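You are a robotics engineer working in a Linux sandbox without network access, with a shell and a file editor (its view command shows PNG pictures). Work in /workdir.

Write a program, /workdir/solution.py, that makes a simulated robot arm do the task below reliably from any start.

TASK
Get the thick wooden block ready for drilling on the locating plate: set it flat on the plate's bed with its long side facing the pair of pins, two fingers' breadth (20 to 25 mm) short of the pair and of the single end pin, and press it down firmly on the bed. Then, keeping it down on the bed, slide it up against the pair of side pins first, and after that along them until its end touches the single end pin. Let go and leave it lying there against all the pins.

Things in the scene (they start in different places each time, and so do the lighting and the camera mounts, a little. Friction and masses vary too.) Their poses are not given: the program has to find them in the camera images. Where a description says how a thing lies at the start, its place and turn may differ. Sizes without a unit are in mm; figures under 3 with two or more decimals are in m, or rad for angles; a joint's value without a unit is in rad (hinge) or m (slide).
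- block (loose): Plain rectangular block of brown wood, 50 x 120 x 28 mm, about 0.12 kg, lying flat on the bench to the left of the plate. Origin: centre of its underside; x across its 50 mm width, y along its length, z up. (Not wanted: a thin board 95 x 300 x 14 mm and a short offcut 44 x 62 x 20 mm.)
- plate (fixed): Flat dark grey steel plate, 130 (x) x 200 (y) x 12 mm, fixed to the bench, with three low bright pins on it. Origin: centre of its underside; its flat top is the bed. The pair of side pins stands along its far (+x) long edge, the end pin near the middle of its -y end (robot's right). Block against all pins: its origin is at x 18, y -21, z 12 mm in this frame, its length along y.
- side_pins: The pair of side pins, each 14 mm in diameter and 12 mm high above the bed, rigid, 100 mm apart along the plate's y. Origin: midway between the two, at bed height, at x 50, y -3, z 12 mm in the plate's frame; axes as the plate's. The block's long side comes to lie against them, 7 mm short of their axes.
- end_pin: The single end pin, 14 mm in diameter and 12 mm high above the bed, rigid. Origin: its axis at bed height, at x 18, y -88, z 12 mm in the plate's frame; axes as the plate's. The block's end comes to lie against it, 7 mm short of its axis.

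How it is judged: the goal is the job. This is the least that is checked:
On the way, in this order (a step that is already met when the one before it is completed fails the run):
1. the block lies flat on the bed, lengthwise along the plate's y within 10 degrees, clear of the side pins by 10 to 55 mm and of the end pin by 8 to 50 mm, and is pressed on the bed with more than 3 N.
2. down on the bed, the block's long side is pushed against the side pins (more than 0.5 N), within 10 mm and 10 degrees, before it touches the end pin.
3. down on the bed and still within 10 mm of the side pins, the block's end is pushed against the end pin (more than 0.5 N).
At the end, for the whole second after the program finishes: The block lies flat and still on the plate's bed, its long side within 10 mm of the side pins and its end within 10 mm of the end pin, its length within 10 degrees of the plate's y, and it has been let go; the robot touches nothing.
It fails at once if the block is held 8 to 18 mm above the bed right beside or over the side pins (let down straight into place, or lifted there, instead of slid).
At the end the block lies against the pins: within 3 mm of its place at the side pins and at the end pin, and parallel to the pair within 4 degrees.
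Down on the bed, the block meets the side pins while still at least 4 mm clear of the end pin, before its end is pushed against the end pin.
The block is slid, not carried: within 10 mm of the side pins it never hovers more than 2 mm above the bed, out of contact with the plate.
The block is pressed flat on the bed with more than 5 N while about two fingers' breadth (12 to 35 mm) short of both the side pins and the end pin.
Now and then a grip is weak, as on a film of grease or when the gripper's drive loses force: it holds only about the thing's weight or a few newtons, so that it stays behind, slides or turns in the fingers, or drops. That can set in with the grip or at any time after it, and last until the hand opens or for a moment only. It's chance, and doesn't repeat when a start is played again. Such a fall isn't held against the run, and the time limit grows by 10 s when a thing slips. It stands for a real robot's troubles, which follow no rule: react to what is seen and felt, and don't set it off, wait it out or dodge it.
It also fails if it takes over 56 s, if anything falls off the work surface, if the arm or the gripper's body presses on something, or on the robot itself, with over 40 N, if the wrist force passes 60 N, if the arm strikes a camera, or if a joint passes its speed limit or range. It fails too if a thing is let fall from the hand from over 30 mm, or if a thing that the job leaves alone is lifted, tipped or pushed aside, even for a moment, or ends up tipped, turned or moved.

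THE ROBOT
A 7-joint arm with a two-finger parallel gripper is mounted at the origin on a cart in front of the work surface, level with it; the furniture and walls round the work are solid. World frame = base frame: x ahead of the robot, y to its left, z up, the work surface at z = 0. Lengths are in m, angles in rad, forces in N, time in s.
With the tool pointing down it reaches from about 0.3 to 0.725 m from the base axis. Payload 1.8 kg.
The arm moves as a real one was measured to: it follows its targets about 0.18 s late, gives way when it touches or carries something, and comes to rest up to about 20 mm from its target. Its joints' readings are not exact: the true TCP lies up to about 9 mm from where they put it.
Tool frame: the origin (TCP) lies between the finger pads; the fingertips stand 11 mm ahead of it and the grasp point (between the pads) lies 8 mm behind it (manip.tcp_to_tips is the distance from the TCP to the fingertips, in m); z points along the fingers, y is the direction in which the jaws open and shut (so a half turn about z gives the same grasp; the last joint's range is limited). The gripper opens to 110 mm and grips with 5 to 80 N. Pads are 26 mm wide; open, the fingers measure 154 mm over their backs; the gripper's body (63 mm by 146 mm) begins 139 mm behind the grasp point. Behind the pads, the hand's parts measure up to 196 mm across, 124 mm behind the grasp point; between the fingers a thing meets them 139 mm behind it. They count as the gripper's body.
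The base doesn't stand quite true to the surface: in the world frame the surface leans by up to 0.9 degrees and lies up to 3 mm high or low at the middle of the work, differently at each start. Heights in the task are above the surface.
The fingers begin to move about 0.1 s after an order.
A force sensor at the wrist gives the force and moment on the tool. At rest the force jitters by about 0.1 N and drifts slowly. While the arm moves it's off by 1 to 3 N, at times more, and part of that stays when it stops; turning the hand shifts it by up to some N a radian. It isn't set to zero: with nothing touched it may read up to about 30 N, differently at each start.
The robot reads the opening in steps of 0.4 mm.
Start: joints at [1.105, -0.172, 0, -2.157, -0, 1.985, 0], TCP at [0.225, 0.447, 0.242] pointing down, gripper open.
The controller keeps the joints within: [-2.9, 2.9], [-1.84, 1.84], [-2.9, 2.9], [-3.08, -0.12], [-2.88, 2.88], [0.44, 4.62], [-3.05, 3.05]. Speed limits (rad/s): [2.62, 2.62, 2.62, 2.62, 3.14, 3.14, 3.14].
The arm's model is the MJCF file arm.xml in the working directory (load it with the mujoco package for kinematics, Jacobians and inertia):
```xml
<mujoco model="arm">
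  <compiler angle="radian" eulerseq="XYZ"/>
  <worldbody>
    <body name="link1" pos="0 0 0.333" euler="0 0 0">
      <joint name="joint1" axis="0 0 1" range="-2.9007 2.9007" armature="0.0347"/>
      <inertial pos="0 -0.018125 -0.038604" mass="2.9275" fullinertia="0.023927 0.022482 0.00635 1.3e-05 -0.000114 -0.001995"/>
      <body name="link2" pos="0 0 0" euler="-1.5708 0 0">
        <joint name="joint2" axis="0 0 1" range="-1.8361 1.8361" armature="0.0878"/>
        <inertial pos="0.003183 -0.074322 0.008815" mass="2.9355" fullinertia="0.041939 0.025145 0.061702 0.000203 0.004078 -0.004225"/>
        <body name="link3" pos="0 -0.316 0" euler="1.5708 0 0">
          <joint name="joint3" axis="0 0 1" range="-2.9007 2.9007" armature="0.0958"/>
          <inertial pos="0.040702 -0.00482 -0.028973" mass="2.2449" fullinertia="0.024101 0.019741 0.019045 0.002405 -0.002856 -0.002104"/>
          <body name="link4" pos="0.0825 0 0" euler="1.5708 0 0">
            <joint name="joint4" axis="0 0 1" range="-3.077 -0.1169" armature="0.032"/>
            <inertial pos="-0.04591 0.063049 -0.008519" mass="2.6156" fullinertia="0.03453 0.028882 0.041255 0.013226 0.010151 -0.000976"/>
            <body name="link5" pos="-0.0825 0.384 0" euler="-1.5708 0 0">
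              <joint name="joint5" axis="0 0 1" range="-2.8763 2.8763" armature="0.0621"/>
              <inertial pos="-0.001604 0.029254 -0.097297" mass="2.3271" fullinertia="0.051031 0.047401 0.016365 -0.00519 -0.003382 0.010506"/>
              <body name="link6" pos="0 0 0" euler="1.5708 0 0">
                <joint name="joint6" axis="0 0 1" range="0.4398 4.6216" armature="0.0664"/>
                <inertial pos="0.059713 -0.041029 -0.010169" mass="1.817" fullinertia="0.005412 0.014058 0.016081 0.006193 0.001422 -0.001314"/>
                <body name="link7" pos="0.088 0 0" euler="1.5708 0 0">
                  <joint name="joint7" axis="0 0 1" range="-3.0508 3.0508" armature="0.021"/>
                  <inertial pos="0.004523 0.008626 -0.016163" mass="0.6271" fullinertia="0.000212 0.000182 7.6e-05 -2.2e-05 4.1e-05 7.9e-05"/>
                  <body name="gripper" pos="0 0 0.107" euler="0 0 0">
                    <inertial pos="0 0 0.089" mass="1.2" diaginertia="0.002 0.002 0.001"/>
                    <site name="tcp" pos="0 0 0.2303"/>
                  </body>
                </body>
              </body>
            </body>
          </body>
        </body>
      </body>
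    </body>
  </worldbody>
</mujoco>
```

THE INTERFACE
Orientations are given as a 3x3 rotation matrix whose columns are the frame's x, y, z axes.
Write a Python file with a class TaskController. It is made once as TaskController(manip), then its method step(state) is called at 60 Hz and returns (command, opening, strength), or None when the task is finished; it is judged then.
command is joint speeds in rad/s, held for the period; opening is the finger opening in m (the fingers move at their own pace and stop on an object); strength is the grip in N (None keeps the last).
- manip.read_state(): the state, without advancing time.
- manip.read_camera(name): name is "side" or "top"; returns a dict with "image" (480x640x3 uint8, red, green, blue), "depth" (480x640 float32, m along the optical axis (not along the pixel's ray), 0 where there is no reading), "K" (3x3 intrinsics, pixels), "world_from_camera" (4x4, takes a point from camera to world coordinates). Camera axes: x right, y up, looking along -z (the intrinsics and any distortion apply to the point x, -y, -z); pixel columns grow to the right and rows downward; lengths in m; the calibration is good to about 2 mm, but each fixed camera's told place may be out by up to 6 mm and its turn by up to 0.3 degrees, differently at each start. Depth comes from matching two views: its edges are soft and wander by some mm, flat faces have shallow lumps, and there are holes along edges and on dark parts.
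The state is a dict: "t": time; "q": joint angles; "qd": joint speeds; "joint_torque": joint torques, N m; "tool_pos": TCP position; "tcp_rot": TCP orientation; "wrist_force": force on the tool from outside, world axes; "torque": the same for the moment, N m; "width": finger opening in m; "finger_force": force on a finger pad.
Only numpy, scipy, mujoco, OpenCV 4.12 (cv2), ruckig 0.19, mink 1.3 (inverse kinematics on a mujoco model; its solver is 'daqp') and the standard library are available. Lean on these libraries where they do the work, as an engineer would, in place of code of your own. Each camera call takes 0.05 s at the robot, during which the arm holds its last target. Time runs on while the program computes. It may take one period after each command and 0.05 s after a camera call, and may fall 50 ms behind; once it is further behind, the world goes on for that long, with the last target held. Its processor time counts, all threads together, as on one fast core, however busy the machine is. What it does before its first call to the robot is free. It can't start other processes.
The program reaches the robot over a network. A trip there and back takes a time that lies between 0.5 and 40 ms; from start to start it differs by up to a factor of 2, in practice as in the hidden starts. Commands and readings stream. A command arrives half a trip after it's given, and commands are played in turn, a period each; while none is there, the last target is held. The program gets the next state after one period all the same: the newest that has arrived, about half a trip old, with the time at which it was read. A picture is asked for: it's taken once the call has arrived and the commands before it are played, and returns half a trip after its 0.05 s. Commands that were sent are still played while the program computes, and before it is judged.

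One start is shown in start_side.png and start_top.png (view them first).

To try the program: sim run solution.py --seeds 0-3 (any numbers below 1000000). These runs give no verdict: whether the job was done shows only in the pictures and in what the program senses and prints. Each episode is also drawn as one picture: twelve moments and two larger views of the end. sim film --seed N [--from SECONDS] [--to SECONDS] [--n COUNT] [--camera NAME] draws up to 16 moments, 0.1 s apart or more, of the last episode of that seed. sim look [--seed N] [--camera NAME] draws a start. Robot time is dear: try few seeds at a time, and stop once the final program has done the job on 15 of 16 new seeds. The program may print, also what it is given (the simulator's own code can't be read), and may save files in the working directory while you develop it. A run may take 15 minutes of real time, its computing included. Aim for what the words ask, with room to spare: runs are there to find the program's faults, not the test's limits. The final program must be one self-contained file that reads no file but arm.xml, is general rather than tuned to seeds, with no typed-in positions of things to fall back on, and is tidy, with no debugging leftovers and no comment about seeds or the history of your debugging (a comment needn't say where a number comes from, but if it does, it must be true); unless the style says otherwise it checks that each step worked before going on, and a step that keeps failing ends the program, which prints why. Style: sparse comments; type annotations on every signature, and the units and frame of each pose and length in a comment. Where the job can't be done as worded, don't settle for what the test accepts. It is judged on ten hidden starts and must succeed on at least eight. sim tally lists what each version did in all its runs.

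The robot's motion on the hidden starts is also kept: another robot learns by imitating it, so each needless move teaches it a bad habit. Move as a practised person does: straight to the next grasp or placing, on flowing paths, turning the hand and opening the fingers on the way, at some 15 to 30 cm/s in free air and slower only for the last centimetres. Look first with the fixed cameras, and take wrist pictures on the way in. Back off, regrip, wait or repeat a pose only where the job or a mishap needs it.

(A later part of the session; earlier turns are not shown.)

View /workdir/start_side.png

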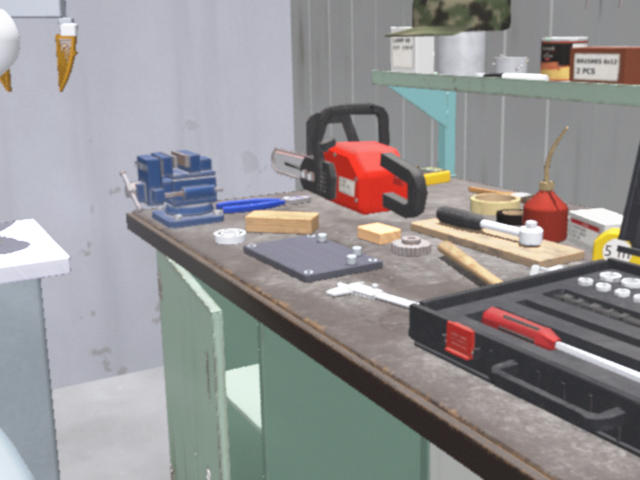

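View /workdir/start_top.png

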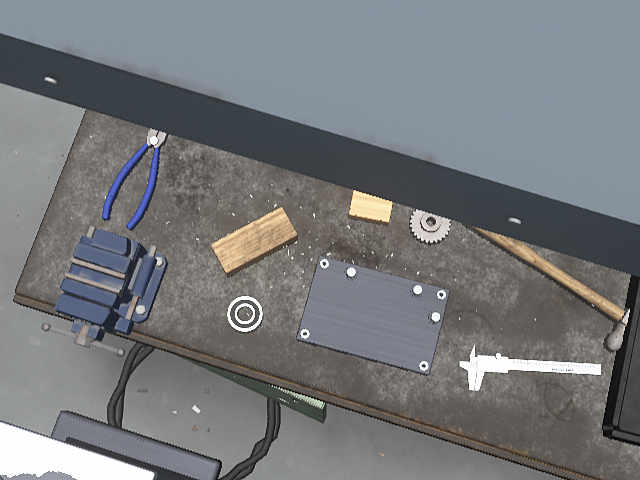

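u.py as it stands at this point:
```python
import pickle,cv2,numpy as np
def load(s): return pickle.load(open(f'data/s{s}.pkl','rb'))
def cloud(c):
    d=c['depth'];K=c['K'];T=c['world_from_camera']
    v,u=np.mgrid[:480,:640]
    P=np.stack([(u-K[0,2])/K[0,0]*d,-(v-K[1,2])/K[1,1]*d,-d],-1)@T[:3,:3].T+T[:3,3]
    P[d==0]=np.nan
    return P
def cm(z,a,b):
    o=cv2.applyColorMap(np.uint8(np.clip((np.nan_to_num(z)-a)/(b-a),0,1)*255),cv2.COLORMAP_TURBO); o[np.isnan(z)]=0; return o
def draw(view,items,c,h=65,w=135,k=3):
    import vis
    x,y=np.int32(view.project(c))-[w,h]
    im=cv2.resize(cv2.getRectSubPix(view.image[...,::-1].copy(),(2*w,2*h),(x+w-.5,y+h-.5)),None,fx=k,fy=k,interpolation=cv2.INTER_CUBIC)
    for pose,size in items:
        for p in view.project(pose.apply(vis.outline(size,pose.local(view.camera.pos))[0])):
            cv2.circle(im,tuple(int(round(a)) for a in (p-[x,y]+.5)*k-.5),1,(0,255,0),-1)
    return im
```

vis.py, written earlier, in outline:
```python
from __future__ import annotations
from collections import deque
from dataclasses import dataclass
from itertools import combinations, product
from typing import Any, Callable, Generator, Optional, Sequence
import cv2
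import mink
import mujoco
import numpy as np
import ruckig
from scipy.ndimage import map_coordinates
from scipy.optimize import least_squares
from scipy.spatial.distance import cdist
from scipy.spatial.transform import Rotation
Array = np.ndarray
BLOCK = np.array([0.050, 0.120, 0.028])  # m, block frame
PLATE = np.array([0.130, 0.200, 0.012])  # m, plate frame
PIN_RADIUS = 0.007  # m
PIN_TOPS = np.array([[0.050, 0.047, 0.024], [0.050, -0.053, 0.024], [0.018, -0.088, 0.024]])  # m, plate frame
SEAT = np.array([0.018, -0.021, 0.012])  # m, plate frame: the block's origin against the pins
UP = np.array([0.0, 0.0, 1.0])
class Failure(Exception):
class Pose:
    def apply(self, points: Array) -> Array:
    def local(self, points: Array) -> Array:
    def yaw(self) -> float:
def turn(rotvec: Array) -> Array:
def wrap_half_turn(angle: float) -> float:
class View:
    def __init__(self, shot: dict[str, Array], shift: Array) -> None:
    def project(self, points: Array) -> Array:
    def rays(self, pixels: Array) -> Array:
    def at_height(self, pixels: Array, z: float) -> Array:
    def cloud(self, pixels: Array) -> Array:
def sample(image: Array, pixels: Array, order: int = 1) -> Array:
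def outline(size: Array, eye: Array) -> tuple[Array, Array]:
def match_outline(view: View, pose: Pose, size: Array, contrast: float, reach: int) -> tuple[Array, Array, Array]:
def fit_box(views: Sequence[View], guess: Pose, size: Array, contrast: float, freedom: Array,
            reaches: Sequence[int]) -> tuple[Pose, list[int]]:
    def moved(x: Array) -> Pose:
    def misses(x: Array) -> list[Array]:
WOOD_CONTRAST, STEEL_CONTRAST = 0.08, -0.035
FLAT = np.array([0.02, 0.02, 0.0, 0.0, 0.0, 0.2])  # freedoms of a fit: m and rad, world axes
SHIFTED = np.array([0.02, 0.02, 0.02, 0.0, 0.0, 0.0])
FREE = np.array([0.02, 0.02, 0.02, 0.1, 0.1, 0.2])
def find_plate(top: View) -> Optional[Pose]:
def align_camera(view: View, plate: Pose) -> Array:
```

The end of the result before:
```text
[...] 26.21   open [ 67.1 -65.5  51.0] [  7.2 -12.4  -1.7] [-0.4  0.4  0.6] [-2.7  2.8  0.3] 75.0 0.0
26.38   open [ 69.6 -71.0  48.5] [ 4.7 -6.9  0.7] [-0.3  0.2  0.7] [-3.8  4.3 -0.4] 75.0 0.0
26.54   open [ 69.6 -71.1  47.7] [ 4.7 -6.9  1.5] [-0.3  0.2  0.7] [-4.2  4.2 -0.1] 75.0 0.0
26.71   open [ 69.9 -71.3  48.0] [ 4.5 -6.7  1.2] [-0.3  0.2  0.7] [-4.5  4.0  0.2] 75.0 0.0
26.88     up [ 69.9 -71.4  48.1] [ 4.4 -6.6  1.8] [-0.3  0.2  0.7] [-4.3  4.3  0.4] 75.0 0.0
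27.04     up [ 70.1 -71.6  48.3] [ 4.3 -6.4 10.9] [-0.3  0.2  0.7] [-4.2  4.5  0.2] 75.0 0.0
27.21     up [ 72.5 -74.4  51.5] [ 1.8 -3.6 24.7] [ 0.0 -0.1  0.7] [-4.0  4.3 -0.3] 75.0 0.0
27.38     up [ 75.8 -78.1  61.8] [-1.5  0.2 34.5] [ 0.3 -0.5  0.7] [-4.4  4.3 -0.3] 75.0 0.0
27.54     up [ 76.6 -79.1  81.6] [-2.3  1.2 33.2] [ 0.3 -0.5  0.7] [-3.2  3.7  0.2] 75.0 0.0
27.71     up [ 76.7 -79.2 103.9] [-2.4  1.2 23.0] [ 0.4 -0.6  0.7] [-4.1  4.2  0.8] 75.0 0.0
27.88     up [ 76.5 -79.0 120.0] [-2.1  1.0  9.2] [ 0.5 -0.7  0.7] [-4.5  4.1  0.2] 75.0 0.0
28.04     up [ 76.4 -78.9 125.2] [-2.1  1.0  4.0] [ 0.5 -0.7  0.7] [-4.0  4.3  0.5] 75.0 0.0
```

```bash
cd /workdir; python - <<'E'
from u import *
from vis import *
np.set_printoptions(precision=2,suppress=True,linewidth=200)
L,pics,pp,R=pickle.load(open('data/exp.pkl','rb'))
rows=[]
for n in('pre','hover','press','sx'):
    c=pics[n]['st']['tool_pos']
    rows.append(np.hstack([draw(View(pics[n][v],np.zeros(3)),[],c,h=65,w=110) for v in('top','side')]))
cv2.imwrite('m.png',np.vstack(rows))
# controller structure
m=mujoco.MjModel.from_xml_path('arm.xml');d=mujoco.MjData(m)
A=[];b=[]
for i in range(30,len(L)):
    l=L[i]
    if np.abs(L[i]['qc']-L[i-15]['qc']).max()>.02 or l['ph']=='open':continue
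    d.qpos[:]=l['q'];mujoco.mj_forward(m,d);Jp=np.zeros((3,7));Jr=Jp.copy();mujoco.mj_jacSite(m,d,Jp,Jr,0)
    e=L[i-4]['qc']-l['q'];qd=(L[min(i+3,len(L)-1)]['q']-L[i-3]['q'])*10
    A.append(np.c_[np.diag(e),Jp.T@Jp@e,Jr.T@Jr@e,np.eye(7),-np.diag(qd)]);b.append(l['joint_torque']-d.qfrc_bias)
A=np.vstack(A);b=np.concatenate(b);x=np.linalg.lstsq(A,b)[0];print(x,(A@x-b).reshape(-1,7).std(0))
for l in L[780:1250:15]: print(l['ph'],round(l['t'],2),(l['wrist_force']-L[780]['wrist_force'])@R,(l['torque']-L[780]['torque'])@R*10,(l['qc']-l['q'])*100)
E
```

View /workdir/m.png

View /workdir/pics/film_9_1.png

```text
[ 95.49  61.63  51.97  -0.24  15.72  -3.55  13.19 243.05  10.67   0.33  -0.39   0.19   0.31   0.01   0.08   0.01  13.4   15.24 145.92  -5.36 -29.55 -11.17   3.19] [0.21 0.18 0.37 0.39 0.17 0.33 0.06]
lower 13.35 [0. 0. 0.] [0. 0. 0.] [-0.6  -2.25  0.38 -1.62 -0.   -0.25 -2.15]
lower 13.6 [-0.15 -0.38 -0.11] [-0.11  0.01  0.03] [-0.6  -1.4   0.37 -1.59 -0.    0.91 -2.15]
lower 13.85 [ 0.09  0.06 -0.42] [-0.04 -0.06 -0.01] [-0.61 -0.54  0.38 -1.19 -0.    1.87 -2.15]
lower 14.1 [-0.26  0.17  0.23] [-0.16  0.05 -0.04] [-0.6   0.35  0.38 -0.59 -0.    2.03 -2.15]
lower 14.35 [-0.26 -0.17  0.32] [-0.05  0.01 -0.04] [-0.6   0.81  0.37 -0.24  0.    2.06 -2.15]
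lower 14.6 [ 0.15  0.17 -0.12] [-0.09 -0.01 -0.04] [-0.6   0.76  0.38 -0.21 -0.    2.   -2.15]
lower 14.85 [-0.17  0.12  0.46] [-0.04  0.08  0.08] [-0.6   0.72  0.38 -0.24 -0.    1.99 -2.15]
lower 15.1 [-0.35 -0.61  0.27] [-0.1   0.1   0.13] [-0.6   0.74  0.38 -0.23 -0.    2.   -2.15]
lower 15.35 [-0.    0.39  2.28] [ 0.66  0.81 -0.04] [-0.6   0.76  0.38 -0.23 -0.    2.01 -2.15]
lower 15.6 [-0.71  0.44  4.33] [ 1.92  3.09 -0.28] [-0.6   1.68  0.38 -0.35 -0.    2.72 -2.15]
lower 15.85 [-1.05  1.21  7.78] [ 4.09  5.07 -0.15] [-0.6   2.66  0.38 -0.41 -0.    3.6  -2.15]
press 16.1 [-1.51  1.52 10.85] [ 6.37  7.14 -0.22] [-0.6   3.46  0.38 -0.43 -0.    4.23 -2.15]
press 16.35 [-1.61  1.72 11.45] [ 6.79  7.45 -0.3 ] [-0.6   3.46  0.37 -0.39  0.    4.08 -2.15]
press 16.6 [-1.6   1.78 11.43] [ 6.8   7.58 -0.4 ] [-0.6   3.46  0.38 -0.39 -0.    4.08 -2.15]
sx 16.97 [-1.67  1.53 11.51] [ 6.28  8.08 -0.32] [-0.06  3.86  0.37  0.59 -0.    3.5  -1.6 ]
sx 17.22 [-2.42  0.57 10.37] [ 2.89  9.74 -0.24] [ 0.61  4.38  0.36  1.82 -0.    2.76 -0.93]
sx 17.47 [-1.61 -0.39  9.25] [0.29 7.99 0.03] [ 0.89  4.93  0.37  3.06 -0.    1.63 -0.26]
sx 17.72 [-1.51  0.41  9.  ] [1.83 8.16 0.04] [ 0.86  5.13  0.36  3.7  -0.    0.96  0.41]
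sx 17.97 [-1.53  0.34  8.93] [ 2.86  7.92 -0.17] [ 0.83  5.1   0.36  4.   -0.    0.35  1.06]
sx 18.22 [-1.56  0.1   9.16] [ 3.08  7.63 -0.03] [ 0.83  5.03  0.36  4.22 -0.   -0.26  1.71]
sx 18.47 [-1.77  0.13  8.83] [ 3.04  7.31 -0.12] [ 0.85  4.94  0.36  4.4  -0.   -0.86  2.35]
sx 18.72 [-3.29  0.4   8.91] [ 3.67 13.54 -0.51] [ 1.02  4.99  0.36  4.75 -0.   -1.17  2.83]
sx 18.97 [-5.33 -0.23  8.83] [ 0.97 20.48  1.85] [ 1.37  5.29  0.36  5.34  0.01 -0.96  3.14]
sx 19.22 [-7.1  -0.36  8.91] [ 0.1  25.85  1.39] [ 1.96  5.54  0.37  5.8   0.01 -0.53  3.76]
sx 19.47 [-8.75 -0.54  8.58] [-0.9  31.25  1.6 ] [ 2.44  5.74  0.37  6.23  0.36 -0.07  4.15]
sx 19.72 [-10.9   -0.27   9.28] [-1.35 36.98  2.09] [2.82 5.92 0.37 6.62 0.94 0.44 4.31]
sx 19.97 [-12.27   0.03   9.31] [-0.95 40.75  2.58] [3.11 6.24 0.56 7.17 1.21 0.8  4.61]
sx 20.22 [-13.91   0.13   9.5 ] [-1.05 45.63  3.09] [3.23 6.49 0.81 7.58 1.7  1.33 4.72]
sx 20.47 [-15.12  -0.35   9.09] [-1.48 50.53  3.65] [3.35 6.71 1.06 7.95 2.18 1.93 4.81]
sx 20.72 [-16.6   -0.49   9.7 ] [-1.38 55.56  4.03] [3.46 6.92 1.3  8.33 2.67 2.52 4.9 ]
sxw 20.97 [-17.36  -0.34   9.71] [-1.45 59.06  4.43] [3.14 6.54 1.52 7.58 3.12 3.61 4.6 ]
sy 21.34 [-17.61  -0.16   9.7 ] [-1.09 58.77  4.53] [2.94 6.57 1.56 7.64 3.17 3.74 4.43]
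```

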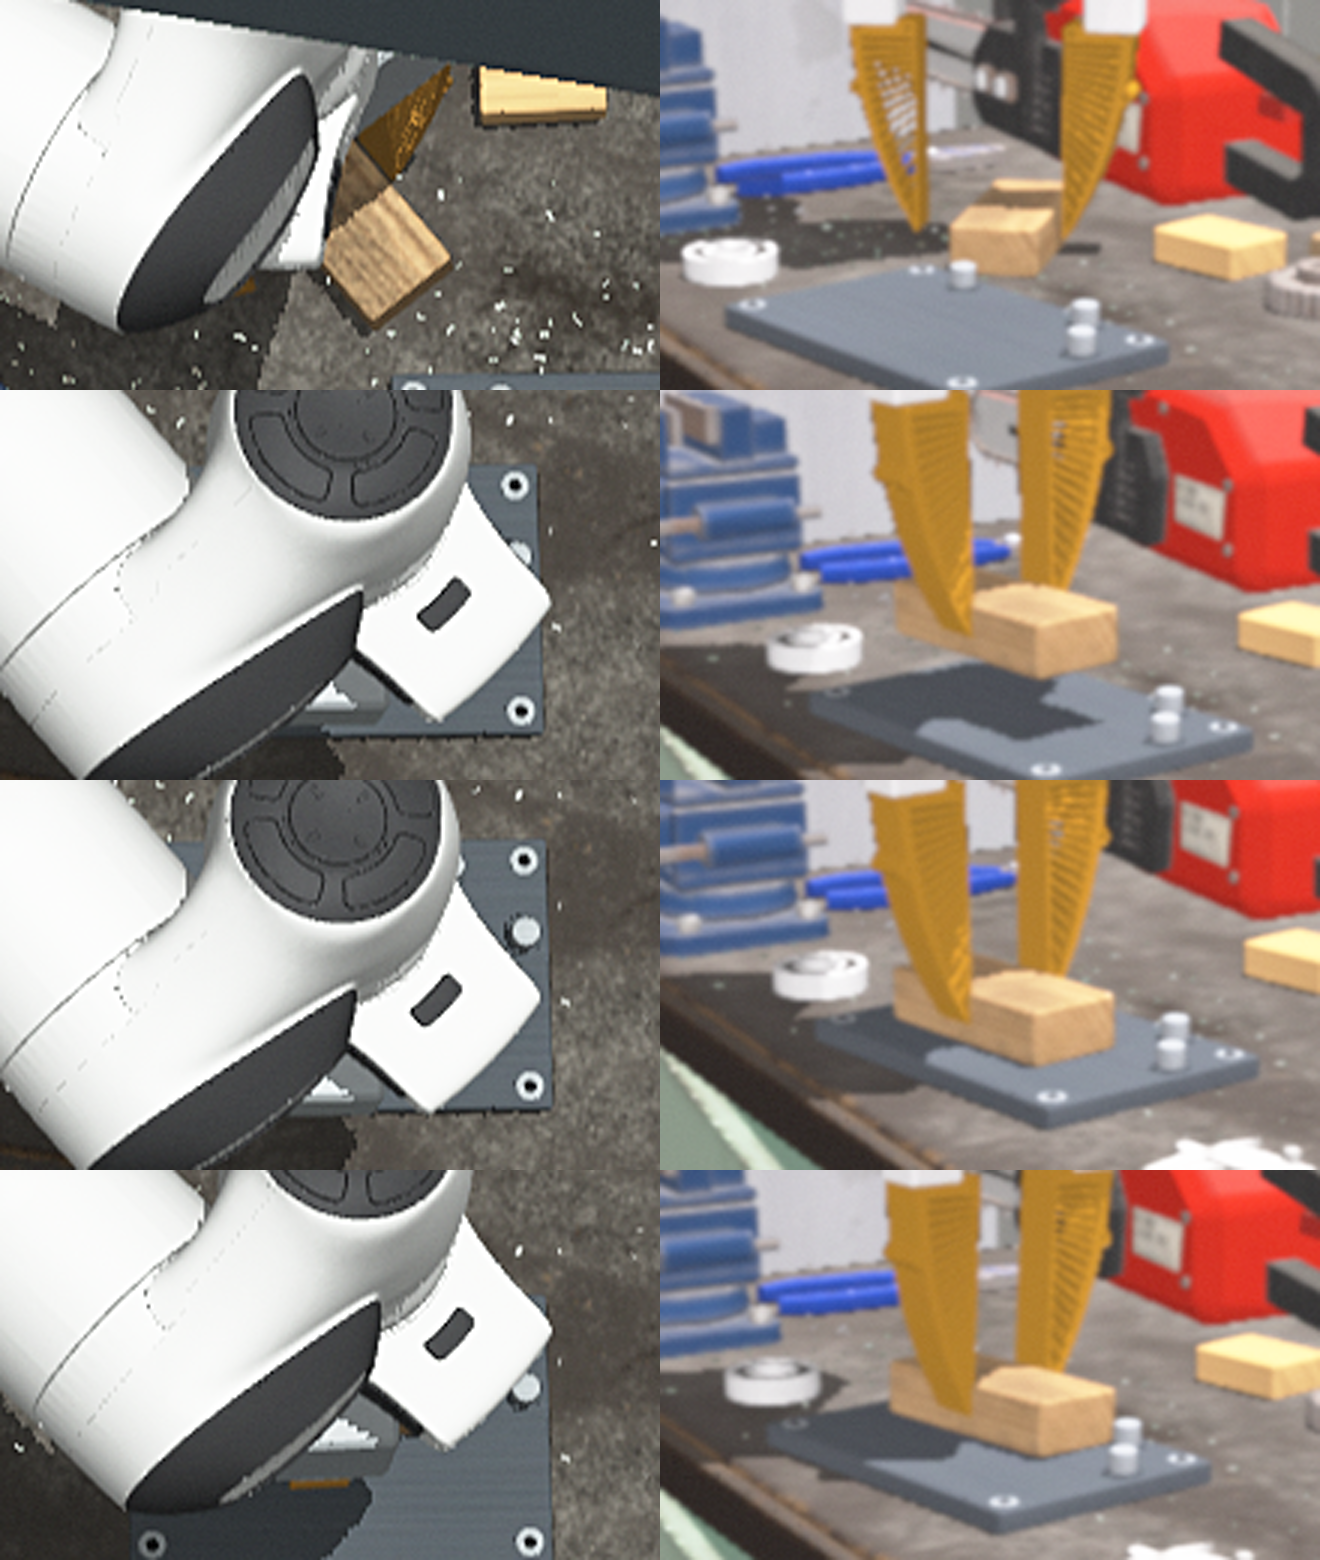

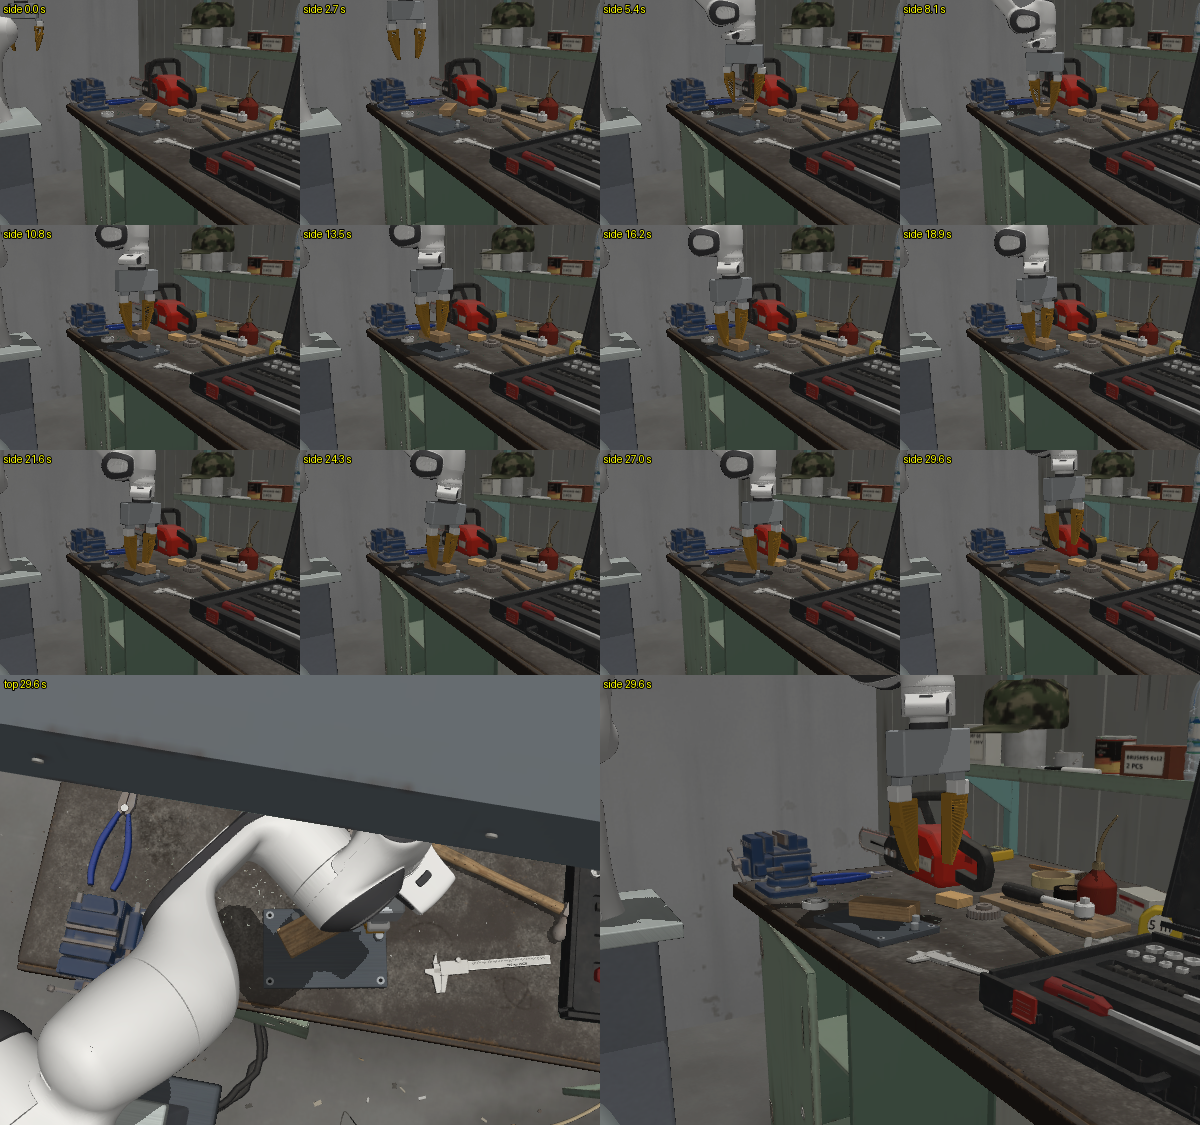

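```bash
cd /workdir; cat > sur.py <<'E'
import numpy as np,mujoco,pickle
X0=np.array([40,30,50,25,35,25,10, 4,6,5,5,3,2,1, 400,15,37,2, .8,1,.6,1,.6,.4,.5, .03,.01])
class Sur:
    def __init__(s,x,q,xml=None):
        s.m=mujoco.MjModel.from_xml_string(xml or open('arm.xml').read());s.x=x;s.m.opt.timestep=1/480;s.m.opt.gravity[:]=0;s.m.opt.integrator=3
        s.m.dof_frictionloss[:]=x[18:25];s.m.dof_damping[:]=x[7:14];s.m.dof_solimp[:,:2]=.999;s.m.dof_solref[:,0]=.005
        s.d=mujoco.MjData(s.m);s.d.qpos[:]=q;s.qf=q.copy();s.J=np.zeros((6,7));mujoco.mj_forward(s.m,s.d)
    def step(s,qc,load=0):
        x=s.x;d=s.d;J=s.J;K=np.repeat(x[14:16],3);D=np.repeat(x[16:18],3)
        for _ in range(8):
            s.qf+=(qc-s.qf)*(1-np.exp(-1/480/x[25]))
            mujoco.mj_jacSite(s.m,d,J[:3],J[3:],0);e=s.qf-d.qpos
            d.qfrc_applied[:]=x[:7]*e+J.T@(K*(J@e)-D*(J@d.qvel))-J[2]*(load+x[26]*100-1);mujoco.mj_step(s.m,d)
if __name__=='__main__':
    from scipy.optimize import least_squares
    L=pickle.load(open('data/exp.pkl','rb'))[0];L=[l for l in L if l['t']<15.2]
    def res(y,pr=0):
        s=Sur(X0*np.exp(y),L[0]['q']);r=[]
        for l in L:
            r.append(np.r_[(s.d.qpos-l['q'])*.3,s.d.site_xpos[0]-l['tool_pos']]);s.step(l['qc'],1.2*(l['t']>9))
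        r=np.array(r)*1e3
        if pr:print(r.std(0).round(2))
        return np.r_[r[::4].ravel(),y*3]
    res(X0*0,1);y=least_squares(lambda y:res(y-1),X0*0+1,diff_step=.01,max_nfev=14).x-1;res(y,1);print((X0*np.exp(y)).round(3));np.save('data/sur.npy',X0*np.exp(y))
E
time python sur.py
```

```text
[3.81 1.95 0.22 2.25 0.34 2.68 6.38 3.78 4.6  2.81]
[0.33 0.36 0.1  0.65 0.05 1.05 0.68 0.94 0.76 0.73]
[4.75080e+01 4.67260e+01 9.46280e+01 1.40560e+01 3.50180e+01 2.86560e+01
 9.94400e+00 4.90000e+00 7.65200e+00 4.91400e+00 4.14000e+00 3.00300e+00
 2.69600e+00 8.43000e-01 2.53901e+02 1.95110e+01 1.84090e+01 2.48300e+00
 9.28000e-01 1.00200e+00 5.33000e-01 5.31000e-01 6.50000e-01 5.14000e-01
 5.63000e-01 9.20000e-02 2.70000e-02]

real	0m37.958s
user	0m41.504s
sys	0m0.128s
```

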